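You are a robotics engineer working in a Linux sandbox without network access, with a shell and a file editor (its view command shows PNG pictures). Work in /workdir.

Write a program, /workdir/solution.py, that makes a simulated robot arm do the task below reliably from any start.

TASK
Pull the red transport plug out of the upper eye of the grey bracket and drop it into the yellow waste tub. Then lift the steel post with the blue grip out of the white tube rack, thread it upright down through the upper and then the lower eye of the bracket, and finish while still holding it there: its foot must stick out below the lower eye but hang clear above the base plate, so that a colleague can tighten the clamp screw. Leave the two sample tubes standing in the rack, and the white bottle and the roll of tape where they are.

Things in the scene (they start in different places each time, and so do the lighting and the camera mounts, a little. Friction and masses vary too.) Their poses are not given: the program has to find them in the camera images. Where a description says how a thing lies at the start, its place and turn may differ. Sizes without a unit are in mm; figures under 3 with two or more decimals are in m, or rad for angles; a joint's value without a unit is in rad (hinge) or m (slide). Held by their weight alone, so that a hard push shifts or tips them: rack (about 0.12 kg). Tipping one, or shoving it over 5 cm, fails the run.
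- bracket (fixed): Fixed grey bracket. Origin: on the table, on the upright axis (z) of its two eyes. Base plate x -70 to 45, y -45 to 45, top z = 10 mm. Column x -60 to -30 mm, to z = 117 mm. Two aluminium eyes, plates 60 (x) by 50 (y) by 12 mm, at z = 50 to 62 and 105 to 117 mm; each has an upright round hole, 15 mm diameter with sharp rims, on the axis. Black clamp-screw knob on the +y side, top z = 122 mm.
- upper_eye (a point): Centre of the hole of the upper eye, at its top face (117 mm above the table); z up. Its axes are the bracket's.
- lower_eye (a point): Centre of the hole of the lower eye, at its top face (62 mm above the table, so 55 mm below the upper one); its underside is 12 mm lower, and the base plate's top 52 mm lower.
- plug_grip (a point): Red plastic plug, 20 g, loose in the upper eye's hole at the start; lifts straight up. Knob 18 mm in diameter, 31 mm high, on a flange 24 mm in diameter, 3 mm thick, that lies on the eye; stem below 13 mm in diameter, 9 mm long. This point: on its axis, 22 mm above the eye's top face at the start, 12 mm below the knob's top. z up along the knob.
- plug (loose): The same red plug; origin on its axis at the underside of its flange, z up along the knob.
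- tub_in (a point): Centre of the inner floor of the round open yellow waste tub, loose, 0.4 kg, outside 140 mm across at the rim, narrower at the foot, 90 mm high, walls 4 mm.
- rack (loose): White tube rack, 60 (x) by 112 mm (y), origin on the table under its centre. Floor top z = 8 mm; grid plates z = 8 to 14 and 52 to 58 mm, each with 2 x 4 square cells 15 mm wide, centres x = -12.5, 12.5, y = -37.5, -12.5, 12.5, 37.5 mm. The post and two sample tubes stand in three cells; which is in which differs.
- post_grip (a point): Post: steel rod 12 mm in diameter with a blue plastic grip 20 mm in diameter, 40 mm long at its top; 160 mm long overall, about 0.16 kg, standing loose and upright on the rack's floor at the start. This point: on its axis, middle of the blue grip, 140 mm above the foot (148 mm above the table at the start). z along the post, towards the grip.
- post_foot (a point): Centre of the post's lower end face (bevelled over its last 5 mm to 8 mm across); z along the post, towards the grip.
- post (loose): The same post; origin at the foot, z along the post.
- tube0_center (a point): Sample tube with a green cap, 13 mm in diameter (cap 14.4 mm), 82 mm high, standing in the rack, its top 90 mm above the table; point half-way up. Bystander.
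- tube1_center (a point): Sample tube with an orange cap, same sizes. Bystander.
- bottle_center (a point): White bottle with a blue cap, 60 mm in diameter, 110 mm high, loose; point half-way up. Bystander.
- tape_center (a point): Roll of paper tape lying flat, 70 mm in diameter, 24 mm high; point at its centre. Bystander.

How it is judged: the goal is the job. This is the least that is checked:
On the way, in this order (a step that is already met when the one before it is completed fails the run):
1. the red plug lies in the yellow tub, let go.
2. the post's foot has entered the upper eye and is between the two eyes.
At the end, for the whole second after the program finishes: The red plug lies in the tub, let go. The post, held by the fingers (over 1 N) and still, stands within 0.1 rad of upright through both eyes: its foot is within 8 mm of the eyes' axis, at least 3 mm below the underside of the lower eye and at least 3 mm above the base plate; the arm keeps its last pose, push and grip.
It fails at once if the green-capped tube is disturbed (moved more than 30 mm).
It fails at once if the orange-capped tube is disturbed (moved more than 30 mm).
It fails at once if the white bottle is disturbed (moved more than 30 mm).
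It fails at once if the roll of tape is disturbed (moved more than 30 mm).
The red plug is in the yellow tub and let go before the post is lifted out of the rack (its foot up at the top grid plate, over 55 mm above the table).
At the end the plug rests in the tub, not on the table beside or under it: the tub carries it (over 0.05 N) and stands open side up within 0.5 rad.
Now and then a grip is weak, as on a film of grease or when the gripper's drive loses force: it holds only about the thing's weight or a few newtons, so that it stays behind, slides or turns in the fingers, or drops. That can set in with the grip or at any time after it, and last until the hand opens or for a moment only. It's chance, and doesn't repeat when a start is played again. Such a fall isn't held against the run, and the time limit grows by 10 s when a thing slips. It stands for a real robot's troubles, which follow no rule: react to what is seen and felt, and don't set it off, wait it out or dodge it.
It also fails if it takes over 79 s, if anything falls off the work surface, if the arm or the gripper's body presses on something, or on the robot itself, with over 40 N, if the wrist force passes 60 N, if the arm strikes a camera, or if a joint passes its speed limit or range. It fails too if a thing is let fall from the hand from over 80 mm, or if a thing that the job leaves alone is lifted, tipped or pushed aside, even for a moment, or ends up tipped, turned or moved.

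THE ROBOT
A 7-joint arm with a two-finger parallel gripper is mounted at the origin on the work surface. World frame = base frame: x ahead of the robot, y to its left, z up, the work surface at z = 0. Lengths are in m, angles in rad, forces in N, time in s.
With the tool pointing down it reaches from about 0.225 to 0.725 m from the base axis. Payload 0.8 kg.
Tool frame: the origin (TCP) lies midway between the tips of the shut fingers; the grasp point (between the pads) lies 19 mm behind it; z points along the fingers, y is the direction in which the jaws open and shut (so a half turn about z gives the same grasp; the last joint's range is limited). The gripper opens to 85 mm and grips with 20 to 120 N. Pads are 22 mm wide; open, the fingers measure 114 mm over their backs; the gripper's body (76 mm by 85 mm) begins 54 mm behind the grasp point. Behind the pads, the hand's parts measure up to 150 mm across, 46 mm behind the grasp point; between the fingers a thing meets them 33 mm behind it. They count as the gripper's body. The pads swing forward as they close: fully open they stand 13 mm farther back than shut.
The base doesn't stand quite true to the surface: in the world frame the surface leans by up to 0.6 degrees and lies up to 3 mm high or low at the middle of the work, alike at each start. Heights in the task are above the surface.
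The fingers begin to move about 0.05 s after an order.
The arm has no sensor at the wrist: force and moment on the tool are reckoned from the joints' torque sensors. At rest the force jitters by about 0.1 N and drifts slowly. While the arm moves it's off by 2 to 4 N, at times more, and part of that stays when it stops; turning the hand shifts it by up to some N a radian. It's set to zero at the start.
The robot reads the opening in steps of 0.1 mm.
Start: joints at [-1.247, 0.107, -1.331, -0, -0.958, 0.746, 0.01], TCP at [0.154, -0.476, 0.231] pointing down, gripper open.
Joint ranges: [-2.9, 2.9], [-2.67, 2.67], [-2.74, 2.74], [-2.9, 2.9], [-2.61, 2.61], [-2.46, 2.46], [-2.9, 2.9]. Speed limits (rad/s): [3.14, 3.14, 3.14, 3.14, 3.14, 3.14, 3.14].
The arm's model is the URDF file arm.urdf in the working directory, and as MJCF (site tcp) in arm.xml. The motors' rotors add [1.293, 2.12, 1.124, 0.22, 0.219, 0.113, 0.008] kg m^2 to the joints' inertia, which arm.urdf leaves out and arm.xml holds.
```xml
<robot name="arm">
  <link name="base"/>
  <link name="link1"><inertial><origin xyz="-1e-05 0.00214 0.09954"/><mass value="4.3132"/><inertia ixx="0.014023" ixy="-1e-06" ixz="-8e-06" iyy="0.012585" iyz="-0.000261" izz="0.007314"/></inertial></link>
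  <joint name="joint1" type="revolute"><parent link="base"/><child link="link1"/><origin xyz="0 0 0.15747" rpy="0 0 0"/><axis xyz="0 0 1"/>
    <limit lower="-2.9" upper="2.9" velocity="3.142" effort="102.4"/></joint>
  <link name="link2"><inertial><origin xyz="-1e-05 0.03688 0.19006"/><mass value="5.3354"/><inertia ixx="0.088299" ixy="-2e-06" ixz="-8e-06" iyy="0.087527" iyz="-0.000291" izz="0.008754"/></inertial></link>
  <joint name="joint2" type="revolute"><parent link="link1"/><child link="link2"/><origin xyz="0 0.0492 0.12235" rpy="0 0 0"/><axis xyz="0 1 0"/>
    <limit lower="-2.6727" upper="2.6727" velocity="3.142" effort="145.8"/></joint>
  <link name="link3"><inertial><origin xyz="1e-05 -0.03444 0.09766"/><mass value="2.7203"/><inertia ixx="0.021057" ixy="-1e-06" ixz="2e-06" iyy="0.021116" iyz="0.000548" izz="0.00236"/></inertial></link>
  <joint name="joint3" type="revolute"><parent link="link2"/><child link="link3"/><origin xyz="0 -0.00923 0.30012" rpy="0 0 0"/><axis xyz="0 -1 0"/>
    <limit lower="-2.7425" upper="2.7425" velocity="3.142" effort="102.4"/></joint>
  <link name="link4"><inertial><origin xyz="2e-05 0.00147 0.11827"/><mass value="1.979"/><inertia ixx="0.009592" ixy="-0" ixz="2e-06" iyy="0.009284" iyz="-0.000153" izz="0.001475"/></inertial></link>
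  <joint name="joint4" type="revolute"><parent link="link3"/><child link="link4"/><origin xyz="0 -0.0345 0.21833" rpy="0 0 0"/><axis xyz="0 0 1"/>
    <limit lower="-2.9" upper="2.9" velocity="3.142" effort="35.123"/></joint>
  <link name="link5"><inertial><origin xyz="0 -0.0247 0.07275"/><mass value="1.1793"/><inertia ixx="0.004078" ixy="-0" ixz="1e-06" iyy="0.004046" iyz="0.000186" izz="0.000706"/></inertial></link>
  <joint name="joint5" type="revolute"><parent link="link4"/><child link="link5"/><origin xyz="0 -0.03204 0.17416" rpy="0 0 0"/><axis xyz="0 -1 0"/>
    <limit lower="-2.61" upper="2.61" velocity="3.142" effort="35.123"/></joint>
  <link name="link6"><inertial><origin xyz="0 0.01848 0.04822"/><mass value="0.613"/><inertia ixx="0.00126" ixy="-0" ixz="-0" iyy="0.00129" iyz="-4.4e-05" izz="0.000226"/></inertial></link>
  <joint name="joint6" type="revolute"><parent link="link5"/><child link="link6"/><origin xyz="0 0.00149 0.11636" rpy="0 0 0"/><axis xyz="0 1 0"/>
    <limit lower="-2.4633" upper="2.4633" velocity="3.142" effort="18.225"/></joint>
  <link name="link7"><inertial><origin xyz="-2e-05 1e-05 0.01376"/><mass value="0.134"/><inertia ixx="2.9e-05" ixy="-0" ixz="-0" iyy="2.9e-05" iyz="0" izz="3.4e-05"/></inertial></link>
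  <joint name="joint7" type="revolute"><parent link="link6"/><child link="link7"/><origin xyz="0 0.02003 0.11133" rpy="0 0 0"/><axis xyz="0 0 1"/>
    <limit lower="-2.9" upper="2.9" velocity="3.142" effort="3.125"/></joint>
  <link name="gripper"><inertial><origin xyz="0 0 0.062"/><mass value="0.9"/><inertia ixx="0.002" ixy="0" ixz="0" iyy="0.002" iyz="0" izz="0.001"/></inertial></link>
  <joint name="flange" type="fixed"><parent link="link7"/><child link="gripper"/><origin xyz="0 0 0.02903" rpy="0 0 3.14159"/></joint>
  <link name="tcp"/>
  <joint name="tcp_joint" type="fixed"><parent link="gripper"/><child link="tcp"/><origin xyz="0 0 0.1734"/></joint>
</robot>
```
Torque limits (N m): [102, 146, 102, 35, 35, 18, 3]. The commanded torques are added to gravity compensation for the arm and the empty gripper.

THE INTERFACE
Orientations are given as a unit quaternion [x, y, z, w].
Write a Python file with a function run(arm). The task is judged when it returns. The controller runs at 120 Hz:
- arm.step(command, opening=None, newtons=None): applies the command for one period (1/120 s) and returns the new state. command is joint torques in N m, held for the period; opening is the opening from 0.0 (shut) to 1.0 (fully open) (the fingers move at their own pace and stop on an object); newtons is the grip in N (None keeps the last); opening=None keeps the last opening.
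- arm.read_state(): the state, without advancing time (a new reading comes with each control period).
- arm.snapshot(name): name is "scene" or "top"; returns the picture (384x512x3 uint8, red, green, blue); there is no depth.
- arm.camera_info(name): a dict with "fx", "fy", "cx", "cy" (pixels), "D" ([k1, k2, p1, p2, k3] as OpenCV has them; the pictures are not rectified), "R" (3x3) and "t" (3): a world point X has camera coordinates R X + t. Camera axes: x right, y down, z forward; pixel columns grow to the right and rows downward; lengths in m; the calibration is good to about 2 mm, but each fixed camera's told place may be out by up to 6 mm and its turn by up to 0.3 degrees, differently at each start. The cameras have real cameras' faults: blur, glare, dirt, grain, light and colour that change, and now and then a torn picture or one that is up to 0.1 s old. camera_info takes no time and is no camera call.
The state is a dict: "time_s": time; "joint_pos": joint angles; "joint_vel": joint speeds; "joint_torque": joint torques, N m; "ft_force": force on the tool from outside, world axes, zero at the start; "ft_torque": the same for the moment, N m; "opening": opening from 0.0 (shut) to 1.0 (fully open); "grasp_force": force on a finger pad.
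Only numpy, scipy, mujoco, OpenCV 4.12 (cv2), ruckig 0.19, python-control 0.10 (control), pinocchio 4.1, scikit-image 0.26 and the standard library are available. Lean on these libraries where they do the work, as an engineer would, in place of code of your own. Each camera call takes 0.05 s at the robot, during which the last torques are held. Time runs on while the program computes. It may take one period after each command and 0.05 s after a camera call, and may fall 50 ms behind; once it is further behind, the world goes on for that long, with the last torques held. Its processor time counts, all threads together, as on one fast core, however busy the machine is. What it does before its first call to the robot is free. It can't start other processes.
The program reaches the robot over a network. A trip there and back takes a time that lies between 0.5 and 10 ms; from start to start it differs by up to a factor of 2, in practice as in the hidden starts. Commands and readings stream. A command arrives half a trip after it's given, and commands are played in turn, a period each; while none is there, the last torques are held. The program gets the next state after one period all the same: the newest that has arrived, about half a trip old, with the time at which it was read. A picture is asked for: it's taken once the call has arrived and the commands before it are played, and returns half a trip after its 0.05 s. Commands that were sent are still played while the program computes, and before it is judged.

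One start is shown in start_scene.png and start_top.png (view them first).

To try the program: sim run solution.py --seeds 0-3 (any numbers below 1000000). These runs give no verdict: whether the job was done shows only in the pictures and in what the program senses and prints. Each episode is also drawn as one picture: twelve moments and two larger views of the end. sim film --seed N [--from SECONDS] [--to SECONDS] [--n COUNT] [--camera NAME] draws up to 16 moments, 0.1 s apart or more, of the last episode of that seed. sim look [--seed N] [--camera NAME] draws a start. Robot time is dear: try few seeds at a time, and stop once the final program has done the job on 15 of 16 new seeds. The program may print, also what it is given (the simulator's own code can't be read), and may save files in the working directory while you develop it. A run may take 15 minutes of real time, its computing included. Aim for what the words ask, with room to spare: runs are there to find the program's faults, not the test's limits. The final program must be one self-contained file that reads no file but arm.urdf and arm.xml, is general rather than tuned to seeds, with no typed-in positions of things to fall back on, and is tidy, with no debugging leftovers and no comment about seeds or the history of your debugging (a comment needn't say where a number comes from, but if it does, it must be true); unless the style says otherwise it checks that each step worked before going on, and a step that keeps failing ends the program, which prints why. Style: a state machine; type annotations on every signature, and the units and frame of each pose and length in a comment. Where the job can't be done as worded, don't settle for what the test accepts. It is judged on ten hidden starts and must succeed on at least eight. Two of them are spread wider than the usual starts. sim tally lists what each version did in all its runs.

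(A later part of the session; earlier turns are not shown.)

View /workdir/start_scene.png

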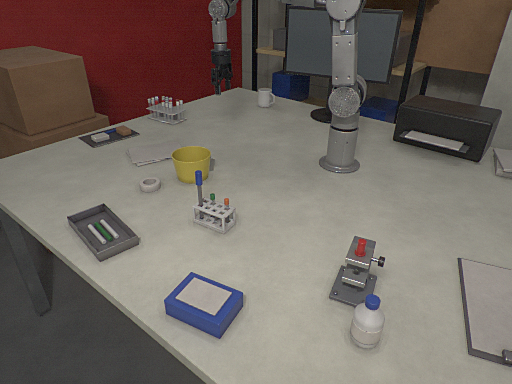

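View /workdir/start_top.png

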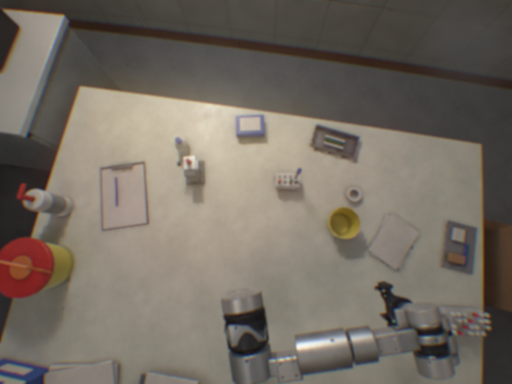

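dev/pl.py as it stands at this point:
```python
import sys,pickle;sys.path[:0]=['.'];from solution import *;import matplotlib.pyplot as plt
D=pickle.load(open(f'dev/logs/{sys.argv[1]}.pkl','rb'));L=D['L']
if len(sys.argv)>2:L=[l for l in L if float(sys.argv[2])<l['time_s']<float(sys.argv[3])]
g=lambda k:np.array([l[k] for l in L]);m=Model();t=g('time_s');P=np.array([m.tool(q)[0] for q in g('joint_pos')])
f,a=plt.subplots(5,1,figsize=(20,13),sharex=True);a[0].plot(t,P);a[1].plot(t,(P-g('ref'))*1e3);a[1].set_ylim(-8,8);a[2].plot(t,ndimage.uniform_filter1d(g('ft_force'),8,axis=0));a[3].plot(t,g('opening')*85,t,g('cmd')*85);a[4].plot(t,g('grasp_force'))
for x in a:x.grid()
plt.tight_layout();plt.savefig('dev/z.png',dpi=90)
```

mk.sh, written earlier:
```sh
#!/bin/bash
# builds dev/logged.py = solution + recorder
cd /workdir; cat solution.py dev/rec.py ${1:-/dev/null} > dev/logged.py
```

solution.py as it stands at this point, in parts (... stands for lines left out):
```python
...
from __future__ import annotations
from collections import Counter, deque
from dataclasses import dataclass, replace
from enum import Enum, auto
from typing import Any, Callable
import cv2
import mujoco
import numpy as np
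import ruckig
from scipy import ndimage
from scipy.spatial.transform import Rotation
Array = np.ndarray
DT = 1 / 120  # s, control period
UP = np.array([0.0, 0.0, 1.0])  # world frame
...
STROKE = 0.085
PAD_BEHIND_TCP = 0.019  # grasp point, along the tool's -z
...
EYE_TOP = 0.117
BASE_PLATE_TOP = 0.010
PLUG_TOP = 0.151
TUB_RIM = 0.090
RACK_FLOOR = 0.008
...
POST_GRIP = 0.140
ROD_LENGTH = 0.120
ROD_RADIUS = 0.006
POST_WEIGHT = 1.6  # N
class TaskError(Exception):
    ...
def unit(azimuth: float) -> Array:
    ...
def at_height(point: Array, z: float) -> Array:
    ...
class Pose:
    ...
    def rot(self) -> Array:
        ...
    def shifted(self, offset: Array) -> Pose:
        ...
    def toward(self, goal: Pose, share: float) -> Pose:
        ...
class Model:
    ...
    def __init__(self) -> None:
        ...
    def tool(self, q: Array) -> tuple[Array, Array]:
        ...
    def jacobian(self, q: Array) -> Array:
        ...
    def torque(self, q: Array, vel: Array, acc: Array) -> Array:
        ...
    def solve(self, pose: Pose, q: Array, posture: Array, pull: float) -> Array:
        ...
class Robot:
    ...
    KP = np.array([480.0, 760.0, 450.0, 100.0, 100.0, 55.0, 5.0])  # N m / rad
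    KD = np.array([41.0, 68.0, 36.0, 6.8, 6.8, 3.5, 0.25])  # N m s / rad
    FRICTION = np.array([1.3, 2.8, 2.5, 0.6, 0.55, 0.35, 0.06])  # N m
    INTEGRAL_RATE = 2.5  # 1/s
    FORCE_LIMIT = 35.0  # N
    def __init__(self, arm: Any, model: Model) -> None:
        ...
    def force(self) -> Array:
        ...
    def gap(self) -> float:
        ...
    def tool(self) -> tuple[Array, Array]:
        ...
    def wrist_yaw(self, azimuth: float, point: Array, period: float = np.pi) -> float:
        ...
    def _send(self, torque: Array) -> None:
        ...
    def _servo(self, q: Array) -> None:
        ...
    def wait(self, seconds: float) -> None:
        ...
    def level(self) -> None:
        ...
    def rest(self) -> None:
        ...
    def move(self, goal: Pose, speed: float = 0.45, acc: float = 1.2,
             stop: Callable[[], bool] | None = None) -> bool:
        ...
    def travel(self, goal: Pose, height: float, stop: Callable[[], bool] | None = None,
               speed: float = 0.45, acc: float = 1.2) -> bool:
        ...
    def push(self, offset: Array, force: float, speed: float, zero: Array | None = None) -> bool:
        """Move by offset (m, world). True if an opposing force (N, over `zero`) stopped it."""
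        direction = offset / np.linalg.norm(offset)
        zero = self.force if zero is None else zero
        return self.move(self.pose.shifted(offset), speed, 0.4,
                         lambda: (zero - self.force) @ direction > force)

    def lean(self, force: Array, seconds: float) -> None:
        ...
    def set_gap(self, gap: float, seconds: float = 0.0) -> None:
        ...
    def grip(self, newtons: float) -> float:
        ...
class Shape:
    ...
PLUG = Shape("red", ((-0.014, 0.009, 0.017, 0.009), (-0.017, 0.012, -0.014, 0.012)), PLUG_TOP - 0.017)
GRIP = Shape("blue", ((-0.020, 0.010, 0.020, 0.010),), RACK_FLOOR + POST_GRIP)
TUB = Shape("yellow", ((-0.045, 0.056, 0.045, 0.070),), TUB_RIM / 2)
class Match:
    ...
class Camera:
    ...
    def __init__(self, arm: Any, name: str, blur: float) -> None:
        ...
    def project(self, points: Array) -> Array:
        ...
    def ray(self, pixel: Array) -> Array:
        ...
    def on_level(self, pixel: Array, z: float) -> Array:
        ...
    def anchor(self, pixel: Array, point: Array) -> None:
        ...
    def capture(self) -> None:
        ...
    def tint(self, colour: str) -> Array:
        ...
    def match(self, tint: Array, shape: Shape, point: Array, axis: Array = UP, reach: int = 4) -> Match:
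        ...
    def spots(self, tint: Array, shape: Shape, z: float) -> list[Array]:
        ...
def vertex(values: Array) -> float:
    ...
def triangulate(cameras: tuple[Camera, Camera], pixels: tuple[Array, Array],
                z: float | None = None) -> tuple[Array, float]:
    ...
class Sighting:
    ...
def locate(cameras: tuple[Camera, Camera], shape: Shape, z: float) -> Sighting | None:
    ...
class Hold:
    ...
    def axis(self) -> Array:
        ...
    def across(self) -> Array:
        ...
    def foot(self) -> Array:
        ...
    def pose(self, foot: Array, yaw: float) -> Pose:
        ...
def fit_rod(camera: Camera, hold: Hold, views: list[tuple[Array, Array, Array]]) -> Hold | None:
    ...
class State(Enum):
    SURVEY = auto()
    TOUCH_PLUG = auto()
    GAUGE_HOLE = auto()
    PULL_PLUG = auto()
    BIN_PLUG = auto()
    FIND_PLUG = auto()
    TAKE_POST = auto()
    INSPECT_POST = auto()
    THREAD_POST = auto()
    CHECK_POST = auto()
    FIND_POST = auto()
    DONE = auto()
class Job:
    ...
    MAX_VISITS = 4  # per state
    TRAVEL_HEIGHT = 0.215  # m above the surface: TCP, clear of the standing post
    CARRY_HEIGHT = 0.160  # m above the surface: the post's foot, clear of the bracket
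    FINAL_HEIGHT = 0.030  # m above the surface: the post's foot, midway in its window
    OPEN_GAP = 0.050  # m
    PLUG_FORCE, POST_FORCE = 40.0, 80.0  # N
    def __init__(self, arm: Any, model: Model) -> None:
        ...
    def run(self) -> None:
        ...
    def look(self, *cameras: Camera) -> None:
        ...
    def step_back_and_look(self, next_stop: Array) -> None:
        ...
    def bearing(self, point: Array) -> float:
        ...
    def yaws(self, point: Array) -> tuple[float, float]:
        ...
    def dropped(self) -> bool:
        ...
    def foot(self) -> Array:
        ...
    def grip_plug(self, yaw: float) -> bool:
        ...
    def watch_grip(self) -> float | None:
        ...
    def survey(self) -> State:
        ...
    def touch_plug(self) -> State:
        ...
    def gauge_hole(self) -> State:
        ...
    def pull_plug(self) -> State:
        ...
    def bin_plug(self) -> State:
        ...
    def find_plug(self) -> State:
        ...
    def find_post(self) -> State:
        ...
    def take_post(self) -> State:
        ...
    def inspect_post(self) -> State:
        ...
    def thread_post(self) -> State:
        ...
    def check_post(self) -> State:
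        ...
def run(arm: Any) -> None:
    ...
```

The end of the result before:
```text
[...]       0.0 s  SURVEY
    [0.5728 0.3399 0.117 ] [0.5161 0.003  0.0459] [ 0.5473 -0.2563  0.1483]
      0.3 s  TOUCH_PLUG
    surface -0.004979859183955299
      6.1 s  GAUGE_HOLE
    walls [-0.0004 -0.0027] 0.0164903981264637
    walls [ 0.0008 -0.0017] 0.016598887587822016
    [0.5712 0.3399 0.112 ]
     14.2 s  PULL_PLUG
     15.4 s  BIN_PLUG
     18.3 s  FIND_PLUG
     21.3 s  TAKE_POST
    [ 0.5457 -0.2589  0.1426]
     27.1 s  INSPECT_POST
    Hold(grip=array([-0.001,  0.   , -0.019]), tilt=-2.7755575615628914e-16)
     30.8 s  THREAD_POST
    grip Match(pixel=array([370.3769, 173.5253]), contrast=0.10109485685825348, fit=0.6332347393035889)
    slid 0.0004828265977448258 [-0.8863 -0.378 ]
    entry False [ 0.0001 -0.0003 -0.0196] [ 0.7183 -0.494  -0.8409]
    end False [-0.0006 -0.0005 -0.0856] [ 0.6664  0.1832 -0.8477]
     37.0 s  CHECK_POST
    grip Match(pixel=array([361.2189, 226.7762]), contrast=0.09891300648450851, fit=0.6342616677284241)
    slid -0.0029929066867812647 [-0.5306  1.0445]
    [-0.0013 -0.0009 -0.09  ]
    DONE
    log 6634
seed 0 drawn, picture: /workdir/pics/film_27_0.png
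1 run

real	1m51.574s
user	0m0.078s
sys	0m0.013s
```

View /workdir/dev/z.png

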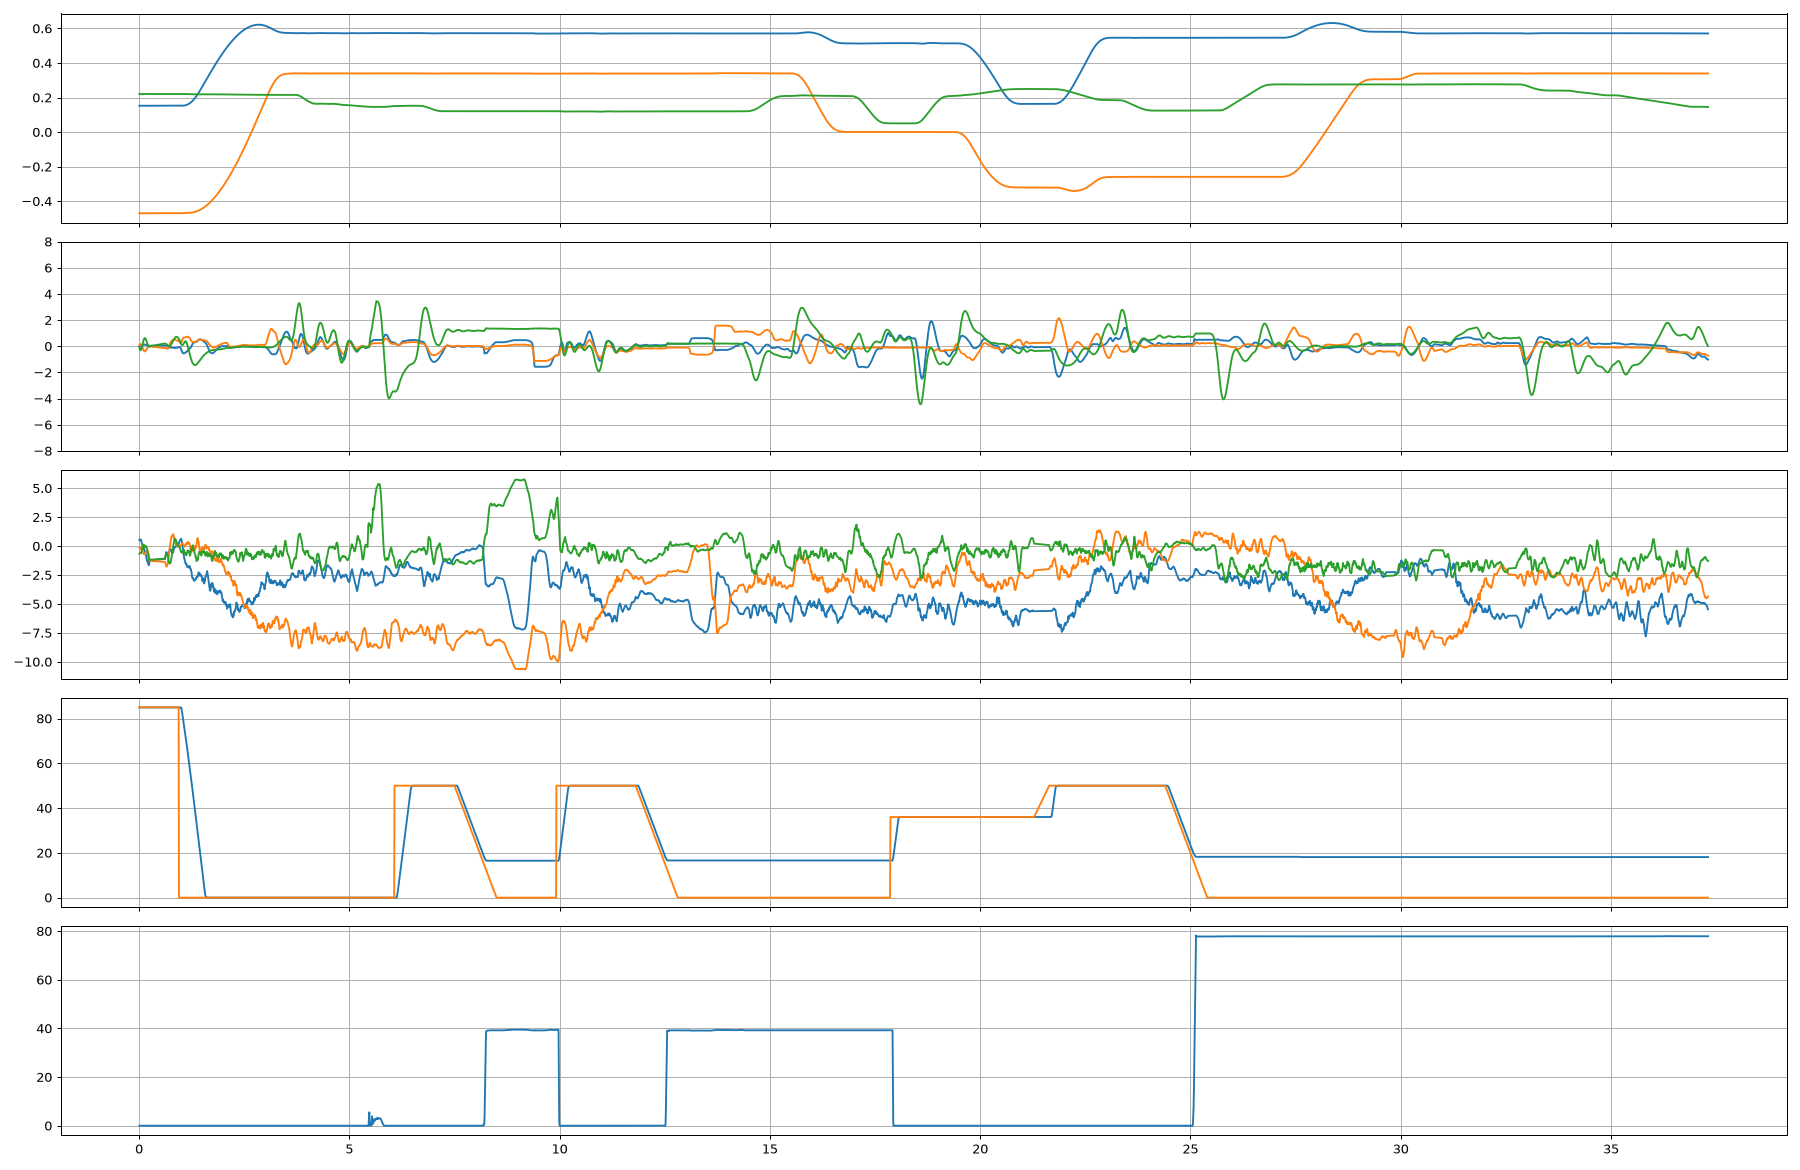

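```bash
cd /workdir; cat > dev/pp.py <<'E'
import sys,pickle,numpy as np,cv2
rows=[]
for tag in sys.argv[1:]:
    D=pickle.load(open(f'dev/logs/{tag}.pkl','rb'));P=D['P'];c,R=D['cal'][0];I=D['info']['scene']
    x=R@(D['eye']-c);u,v=int(I['fx']*x[0]/x[2]+I['cx']),int(I['fy']*x[1]/x[2]+I['cy'])
    S=[np.median([p[2] for p in P[i:i+3]],0).astype(np.uint8) for i in range(0,len(P),3) if P[i][0]=='scene']
    S=S[:1]+S[-4:]
    row=[cv2.resize(cv2.getRectSubPix(s,(70,150),(u,v-25)),None,fx=3,fy=3,interpolation=cv2.INTER_CUBIC) for s in S]
    if D['rod']:
        V=D['rod'][-1][-1];row.append(cv2.resize(cv2.getRectSubPix(np.clip(128+200*(V[0][0]-V[1][0]),0,255).astype(np.uint8),(70,150),(u,v-25)),None,fx=3,fy=3,interpolation=cv2.INTER_CUBIC))
    while len(row)<6:row.append(row[0]*0)
    rows.append(np.hstack(row))
if len(rows)>1:
    if len(rows)%2:rows.append(rows[0]*0)
    rows=[np.hstack(rows[i:i+2]) for i in range(0,len(rows),2)]
cv2.imwrite('dev/z.png',np.vstack(rows)[...,::-1])
E
python dev/pp.py 6634
```

View /workdir/dev/z.png

View /workdir/pics/film_27_0.png

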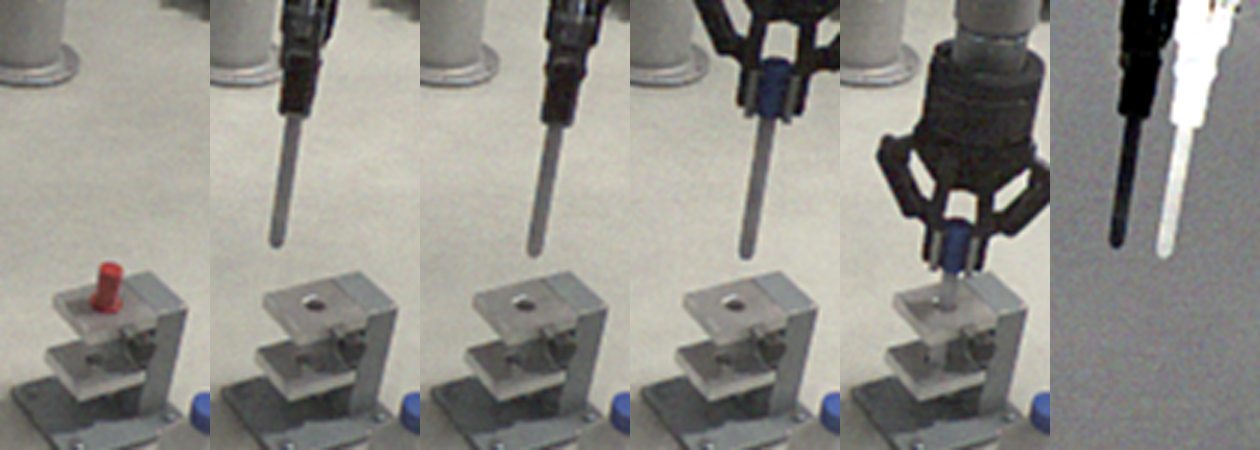

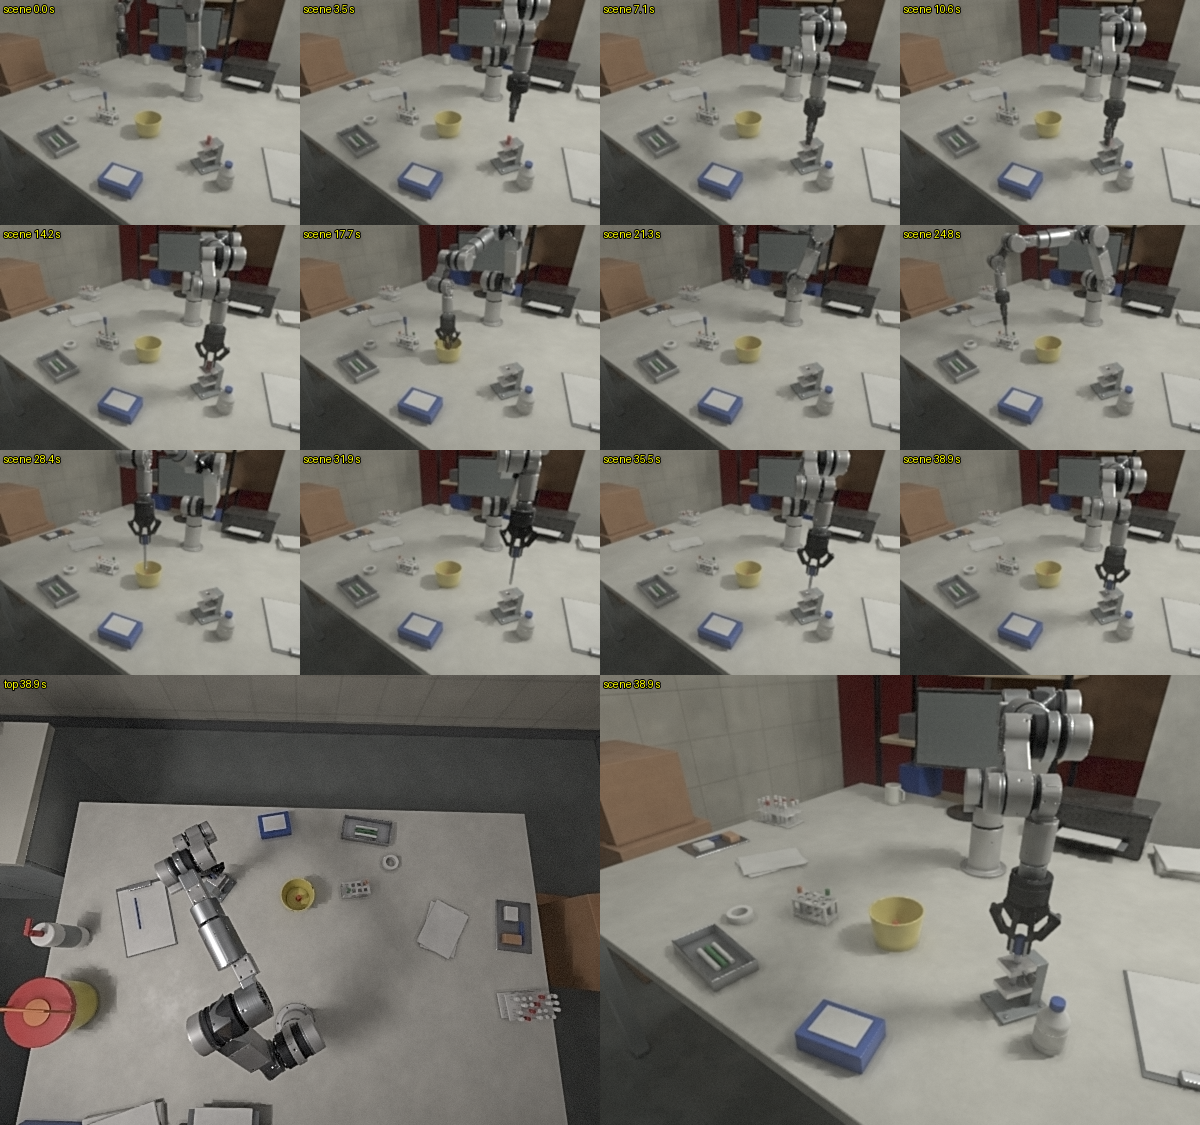

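```bash
cd /workdir; python - <<'E'
s=open('solution.py').read()
s=s.replace("direction = offset / np.linalg.norm(offset)","direction = offset / max(np.linalg.norm(offset), 1e-9)")
open('solution.py','w').write(s)
E
dev/mk.sh; time sim run dev/logged.py --seeds 16,20,8,11 | grep -v ' s  '
```

```text
seed 16: ran (36.86 s, 0.23 s of it while the program computed)
  peaks (forces smoothed over 0.04 s; joint_speed as a share of its limit): {'wrist_N': 6.21, 'joint_speed': 0.71}
  printed:
    [ 0.5541 -0.1146  0.117 ] [0.5746 0.1706 0.0419] [0.4217 0.1126 0.1448]
    surface -0.0023798653677690462
    walls [-0.0009 -0.0033] 0.0164903981264637
    walls [ 0.0003 -0.002 ] 0.016598887587822016
    [ 0.555  -0.1126  0.1146]
    [0.422  0.1138 0.1454]
    Hold(grip=array([ 0.0015,  0.    , -0.019 ]), tilt=-2.7755575615628914e-16)
    grip Match(pixel=array([204.7792, 125.8264]), contrast=0.05691467598080635, fit=0.559912383556366)
    slid -0.0008418500962000348 [0.0641 0.2976]
    entry False [ 0.0003 -0.0002 -0.0173] [-2.8788 -1.6487 -0.5091]
    end False [ 0.0012 -0.0004 -0.085 ] [-2.6656 -0.4199 -1.6001]
    grip Match(pixel=array([207.6281, 168.972 ]), contrast=0.07876595109701157, fit=0.612494170665741)
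    slid -0.0008295651221027835 [0.0367 0.2604]
    [ 0.0004 -0.0002 -0.0871]
    DONE
    log 4732
seed 20: ran (37.94 s, 0.26 s of it while the program computed)
  peaks (forces smoothed over 0.04 s; joint_speed as a share of its limit): {'wrist_N': 5.87, 'joint_speed': 0.71}
  printed:
    [0.5845 0.1264 0.117 ] [0.4396 0.0055 0.0453] [ 0.6144 -0.212   0.1478]
    surface -0.003864446765666024
    walls [ 0.0017 -0.0005] 0.0164903981264637
    walls [ 0.0008 -0.0015] 0.016598887587822016
    [0.5838 0.1264 0.1131]
    [ 0.6145 -0.2127  0.1448]
    Hold(grip=array([-0.0005,  0.    , -0.019 ]), tilt=-0.009999666686665524)
    grip Match(pixel=array([275.7619, 144.4974]), contrast=0.0369846411049366, fit=0.36791184544563293)
    entry False [-0.0007 -0.0003 -0.0178] [ 0.5145 -1.7994 -0.9579]
    end False [ 0.0005 -0.     -0.0849] [ 0.961  -0.1295 -1.6494]
    grip Match(pixel=array([274.7365, 199.1249]), contrast=0.07629498094320297, fit=0.5676082968711853)
    slid 0.0032920073637408022 [-0.4763 -1.172 ]
    [-0.0004 -0.0002 -0.0831]
    DONE
    log 8717
seed 8: ran (29.92 s, 0.13 s of it while the program computed)
  peaks (forces smoothed over 0.04 s; joint_speed as a share of its limit): {'wrist_N': 40.83, 'joint_speed': 0.76}
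  printed:
    [ 0.5294 -0.1419  0.117 ] [0.6174 0.0745 0.044 ] [0.4855 0.2264 0.1465]
    surface -0.0021060461798780017
    walls [-0.001  -0.0034] 0.0164903981264637
    walls [ 0.0016 -0.0057] 0.018009250585480096
    [ 0.5295 -0.139   0.1149]
    [0.4857 0.2294 0.1447]
    Hold(grip=array([ 0.002,  0.   , -0.019]), tilt=-2.7755575615628914e-16)
    grip Match(pixel=array([211.5363, 119.1446]), contrast=0.037919722497463226, fit=0.20945587754249573)
    "/workdir/dev/logged.py", line 189, in _servo
        self._send(self.model.torque(q, vel, acc) + self.KP * error + self.integral
        ~~~~~~~~~~^^^^^^^^^^^^^^^^^^^^^^^^^^^^^^^^^^^^^^^^^^^^^^^^^^^^^^^^^^^^^^^^^
                   + self.KD * (vel - self.state["joint_vel"])
                   ^^^^^^^^^^^^^^^^^^^^^^^^^^^^^^^^^^^^^^^^^^^
                   + 0.85 * self.FRICTION * np.tanh(urge / 0.008))
                   ^^^^^^^^^^^^^^^^^^^^^^^^^^^^^^^^^^^^^^^^^^^^^^^
      File "/workdir/dev/logged.py", line 177, in _send
        raise TaskError("the hand ran into something")
    program.TaskError: the hand ran into something
    
    log 0770
seed 11: ran (38.03 s, 0.16 s of it while the program computed)
  peaks (forces smoothed over 0.04 s; joint_speed as a share of its limit): {'wrist_N': 7.66, 'joint_speed': 0.71}
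  printed:
    [0.4679 0.0963 0.117 ] [0.5964 0.2345 0.0443] [ 0.4806 -0.3716  0.1474]
    surface -0.0031783481122314994
    walls [-0.0022 -0.0046] 0.0164903981264637
    walls [ 0.0013 -0.0011] 0.016598887587822016
    [0.4709 0.0979 0.1138]
    [ 0.4814 -0.3726  0.145 ]
    Hold(grip=array([-0.001,  0.   , -0.019]), tilt=-2.7755575615628914e-16)
    grip Match(pixel=array([290.8497, 135.617 ]), contrast=0.1600830852985382, fit=0.7447800040245056)
    slid -0.01172706582654329 [-0.4904  4.3337]
    entry False [-0.0004  0.     -0.018 ] [-1.2124 -1.9458  0.3678]
    end False [ 0.0002  0.0002 -0.086 ] [-0.3813 -1.7918 -1.4969]
    grip Match(pixel=array([288.9231, 175.2877]), contrast=0.12825186550617218, fit=0.6704914569854736)
    slid 0.0017759531544400274 [-0.4982 -0.5961]
    [-0.0003  0.     -0.0848]
    DONE
    log 2436
seed 8 drawn, picture: /workdir/pics/film_31_8.png
seed 11 drawn, picture: /workdir/pics/film_31_11.png
seed 16 drawn, picture: /workdir/pics/film_31_16.png
seed 20 drawn, picture: /workdir/pics/film_31_20.png
4 run

real	2m20.585s
user	0m0.044s
sys	0m0.025s
```

```bash
cd /workdir; python dev/pl.py 0770 9 30; cp dev/z.png dev/z1.png; python dev/pl.py 2436 22 38; cp dev/z.png dev/z2.png; python dev/pp.py 4732 8717 0770 2436
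```

View /workdir/dev/z.png

View /workdir/dev/z1.png

View /workdir/dev/z2.png

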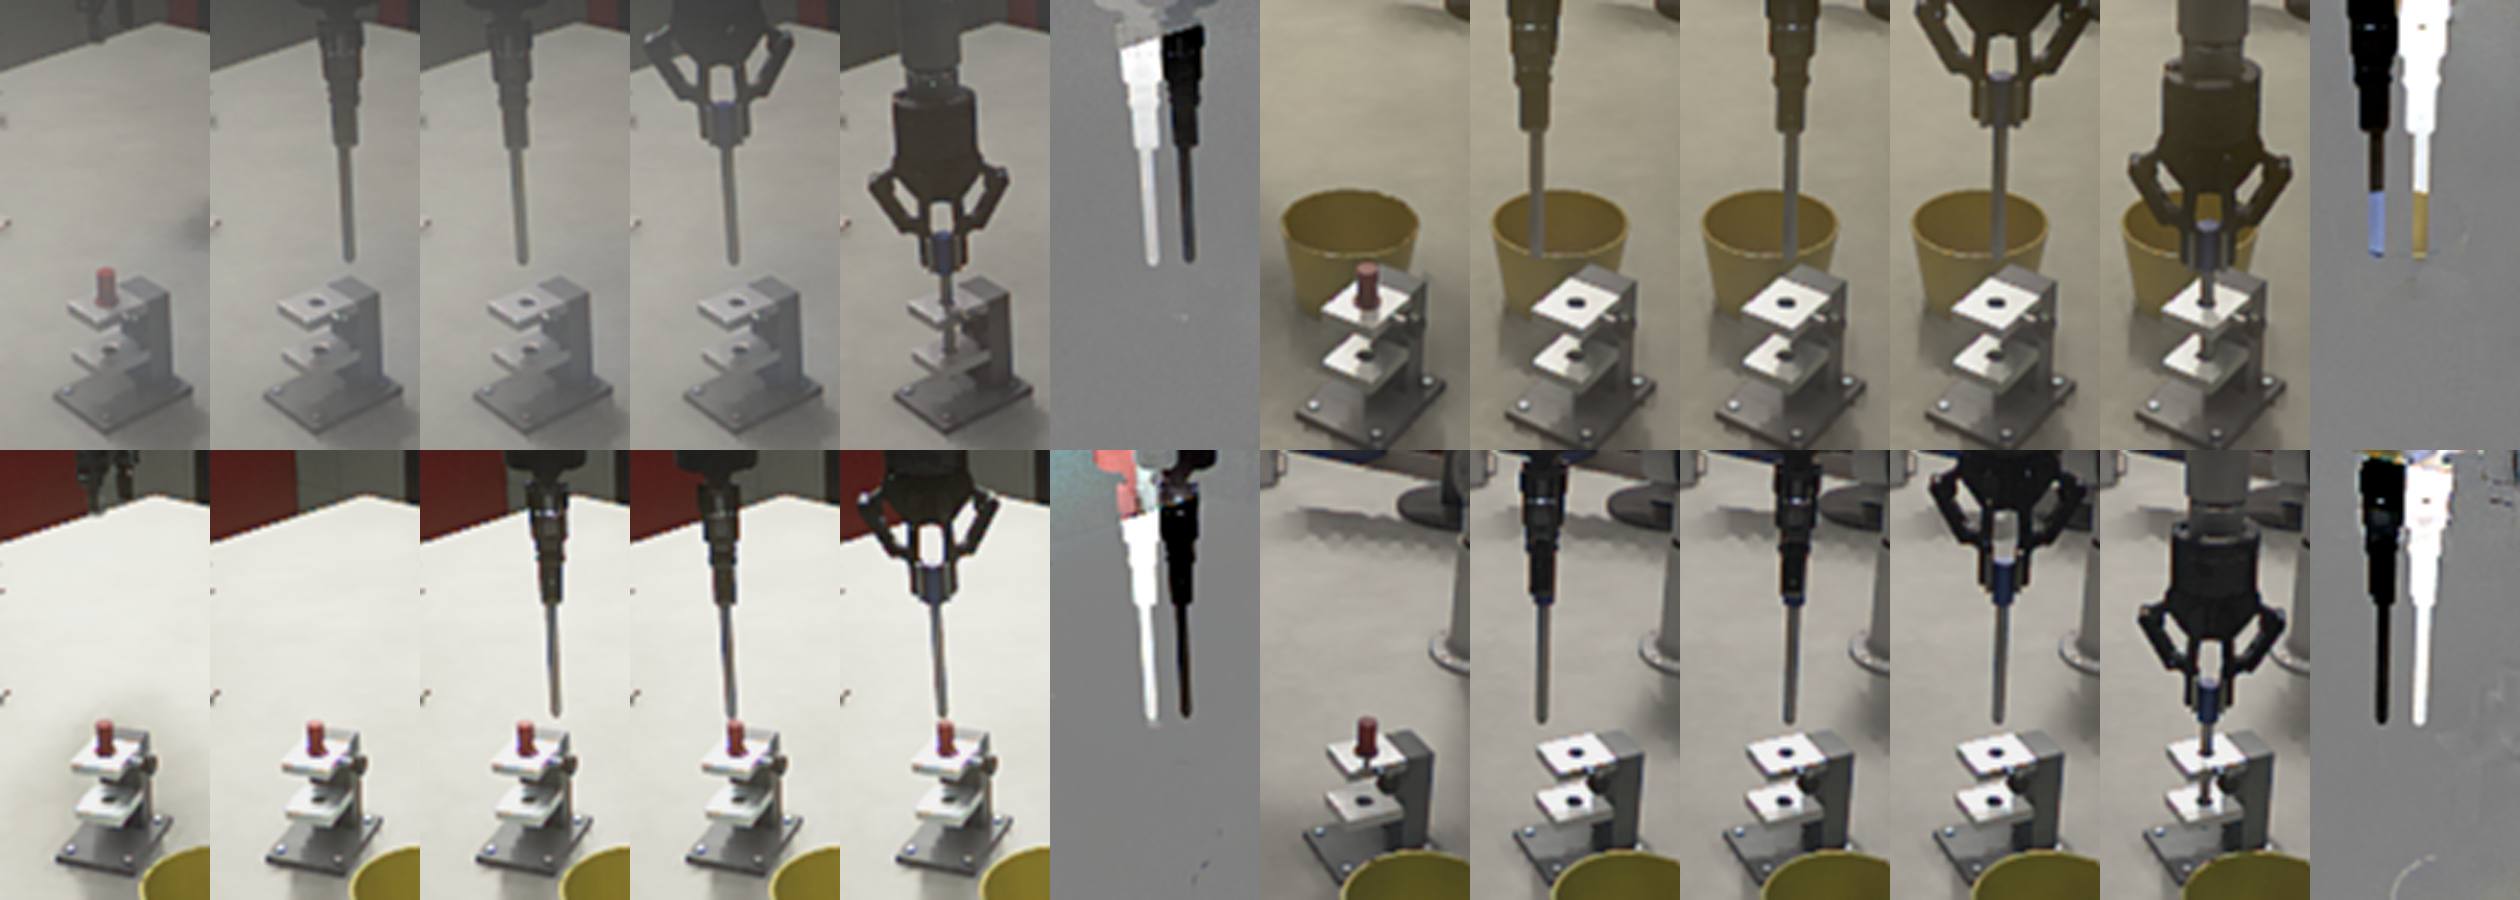

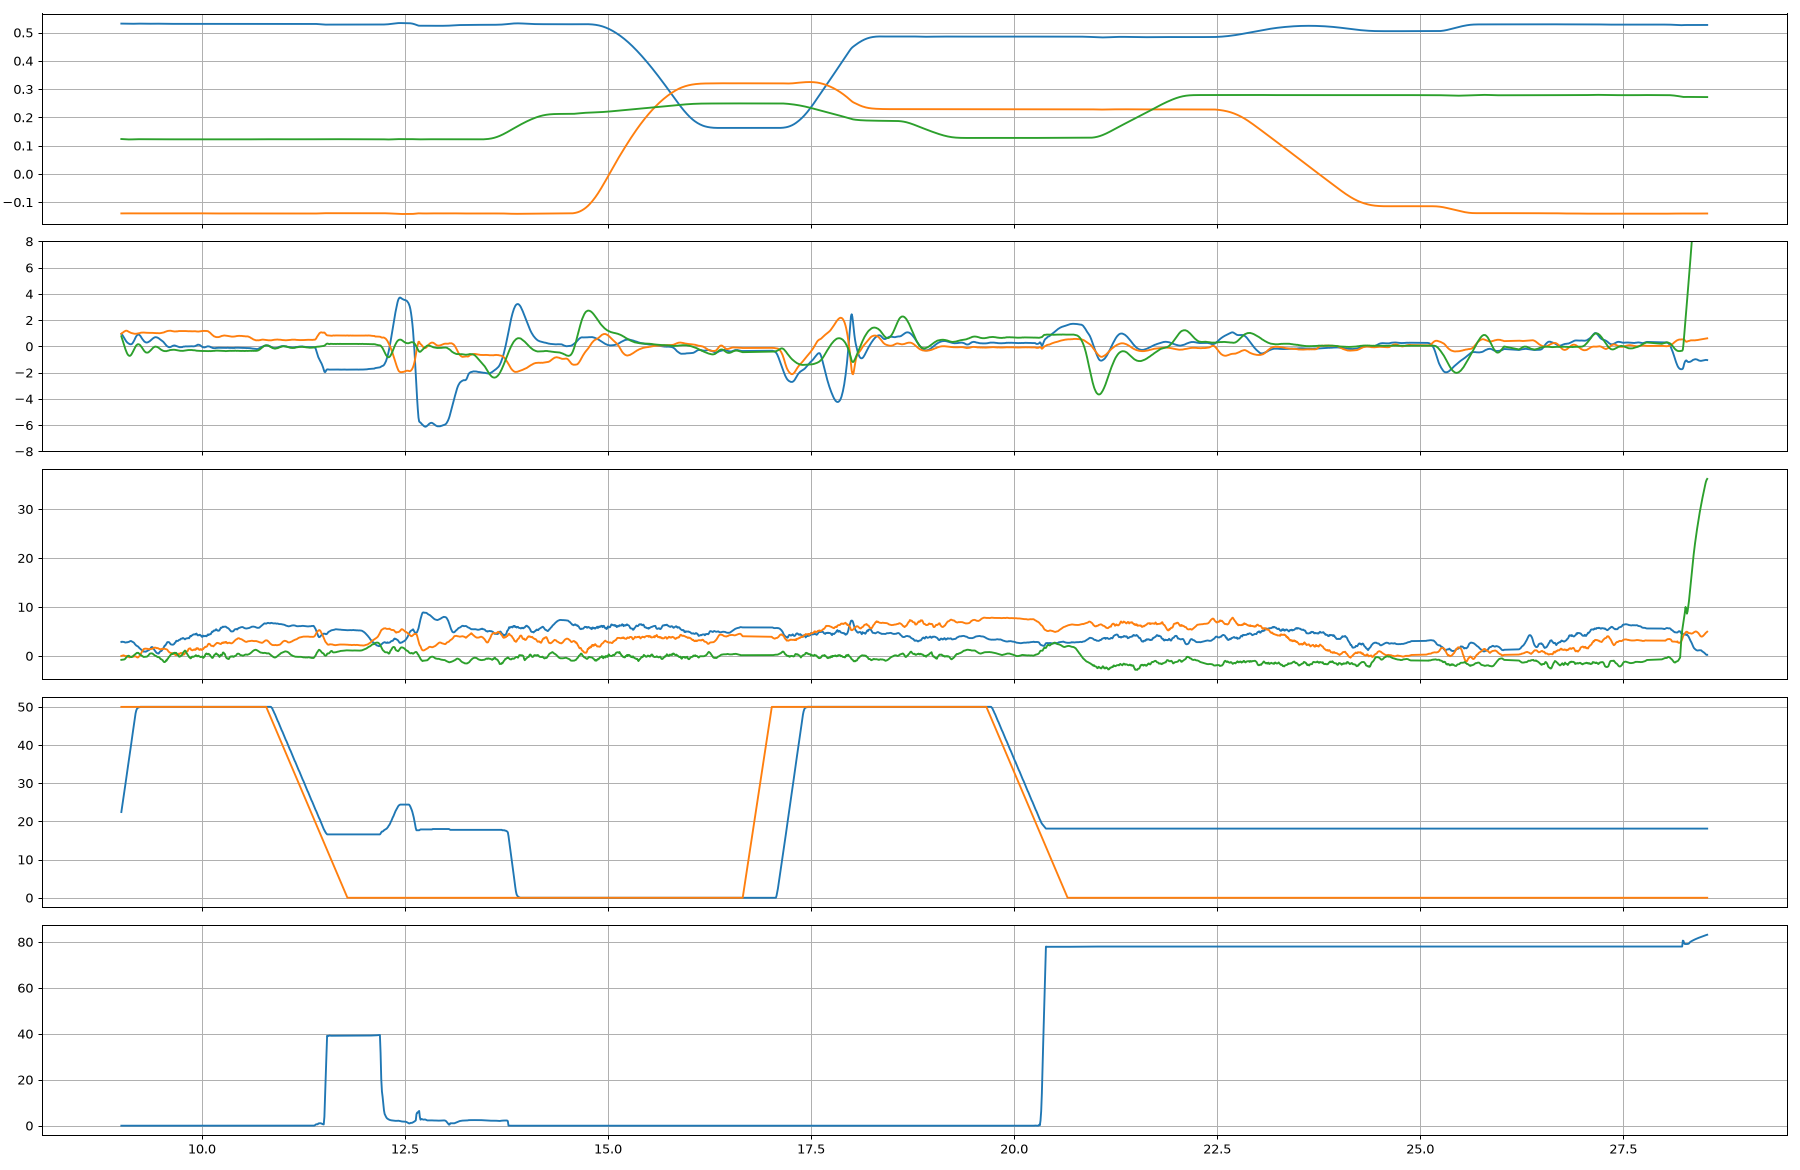

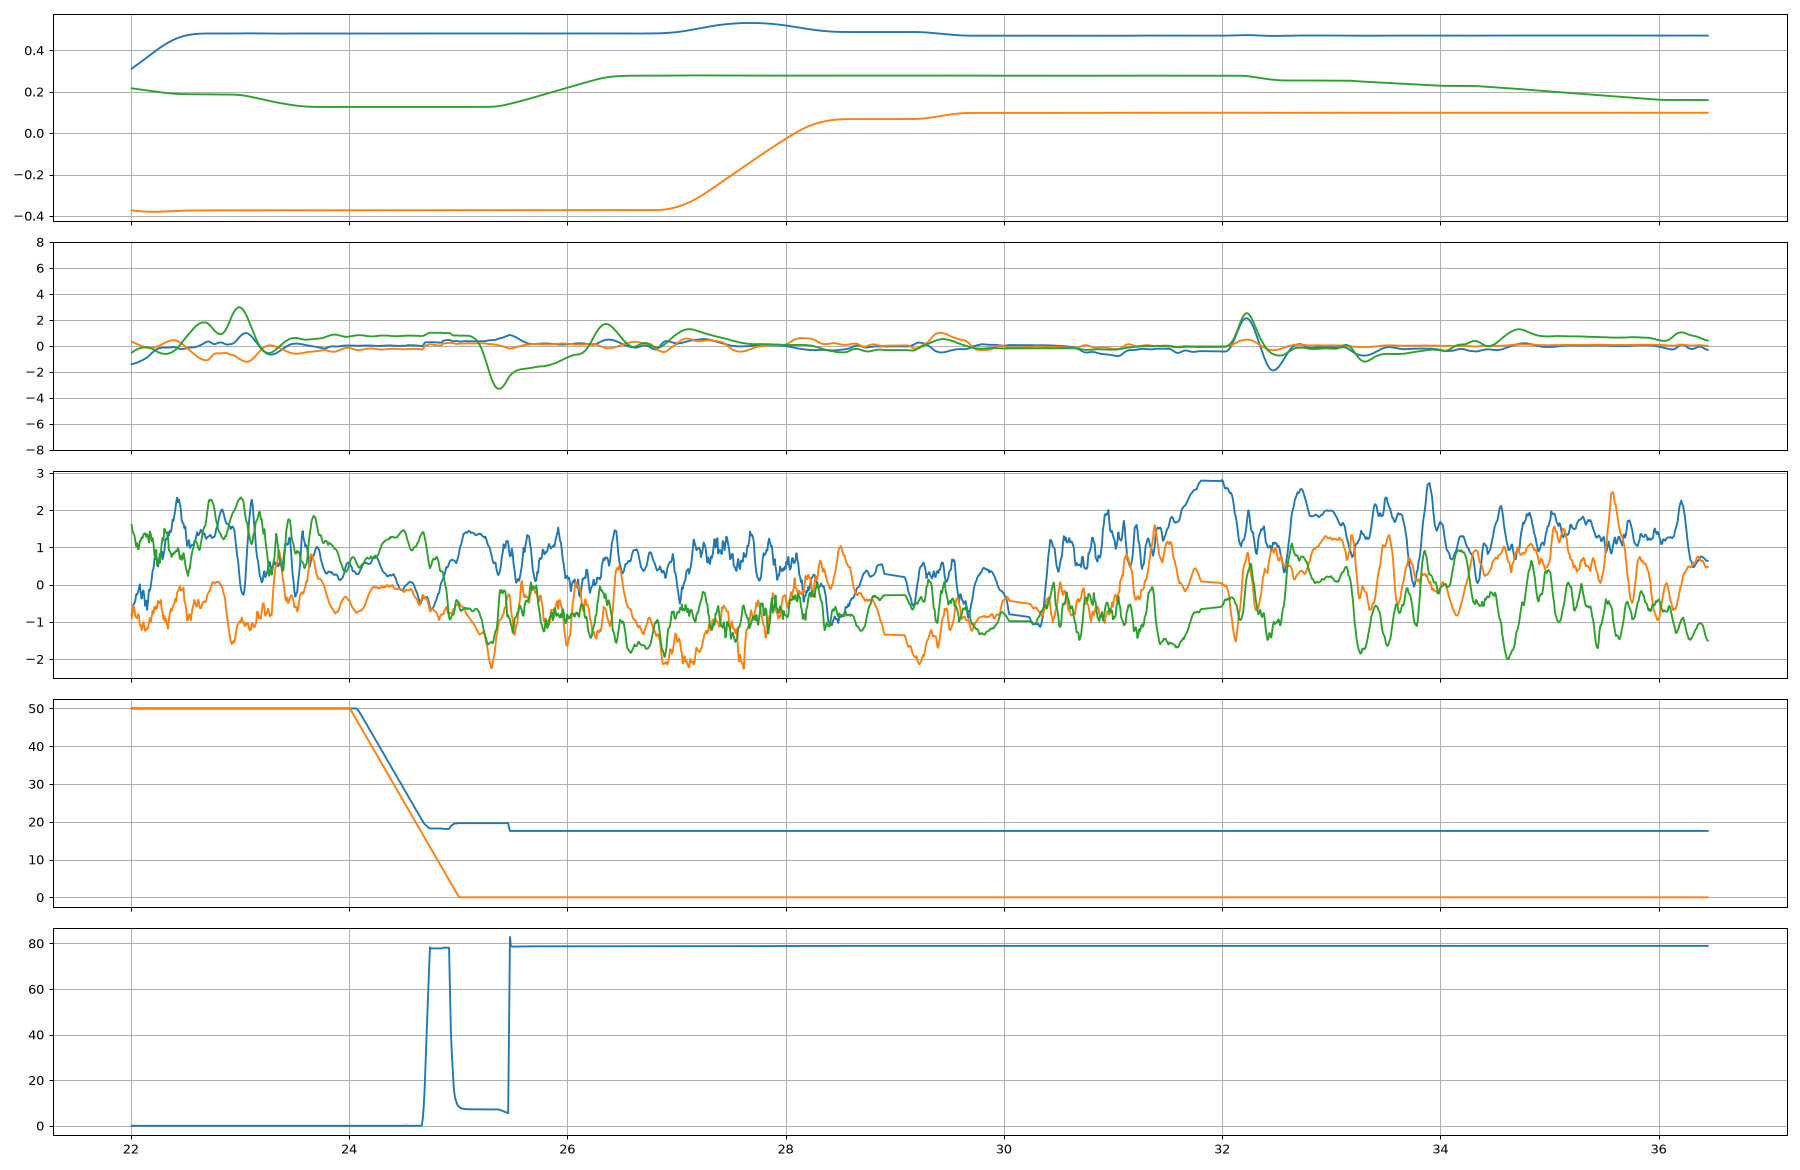

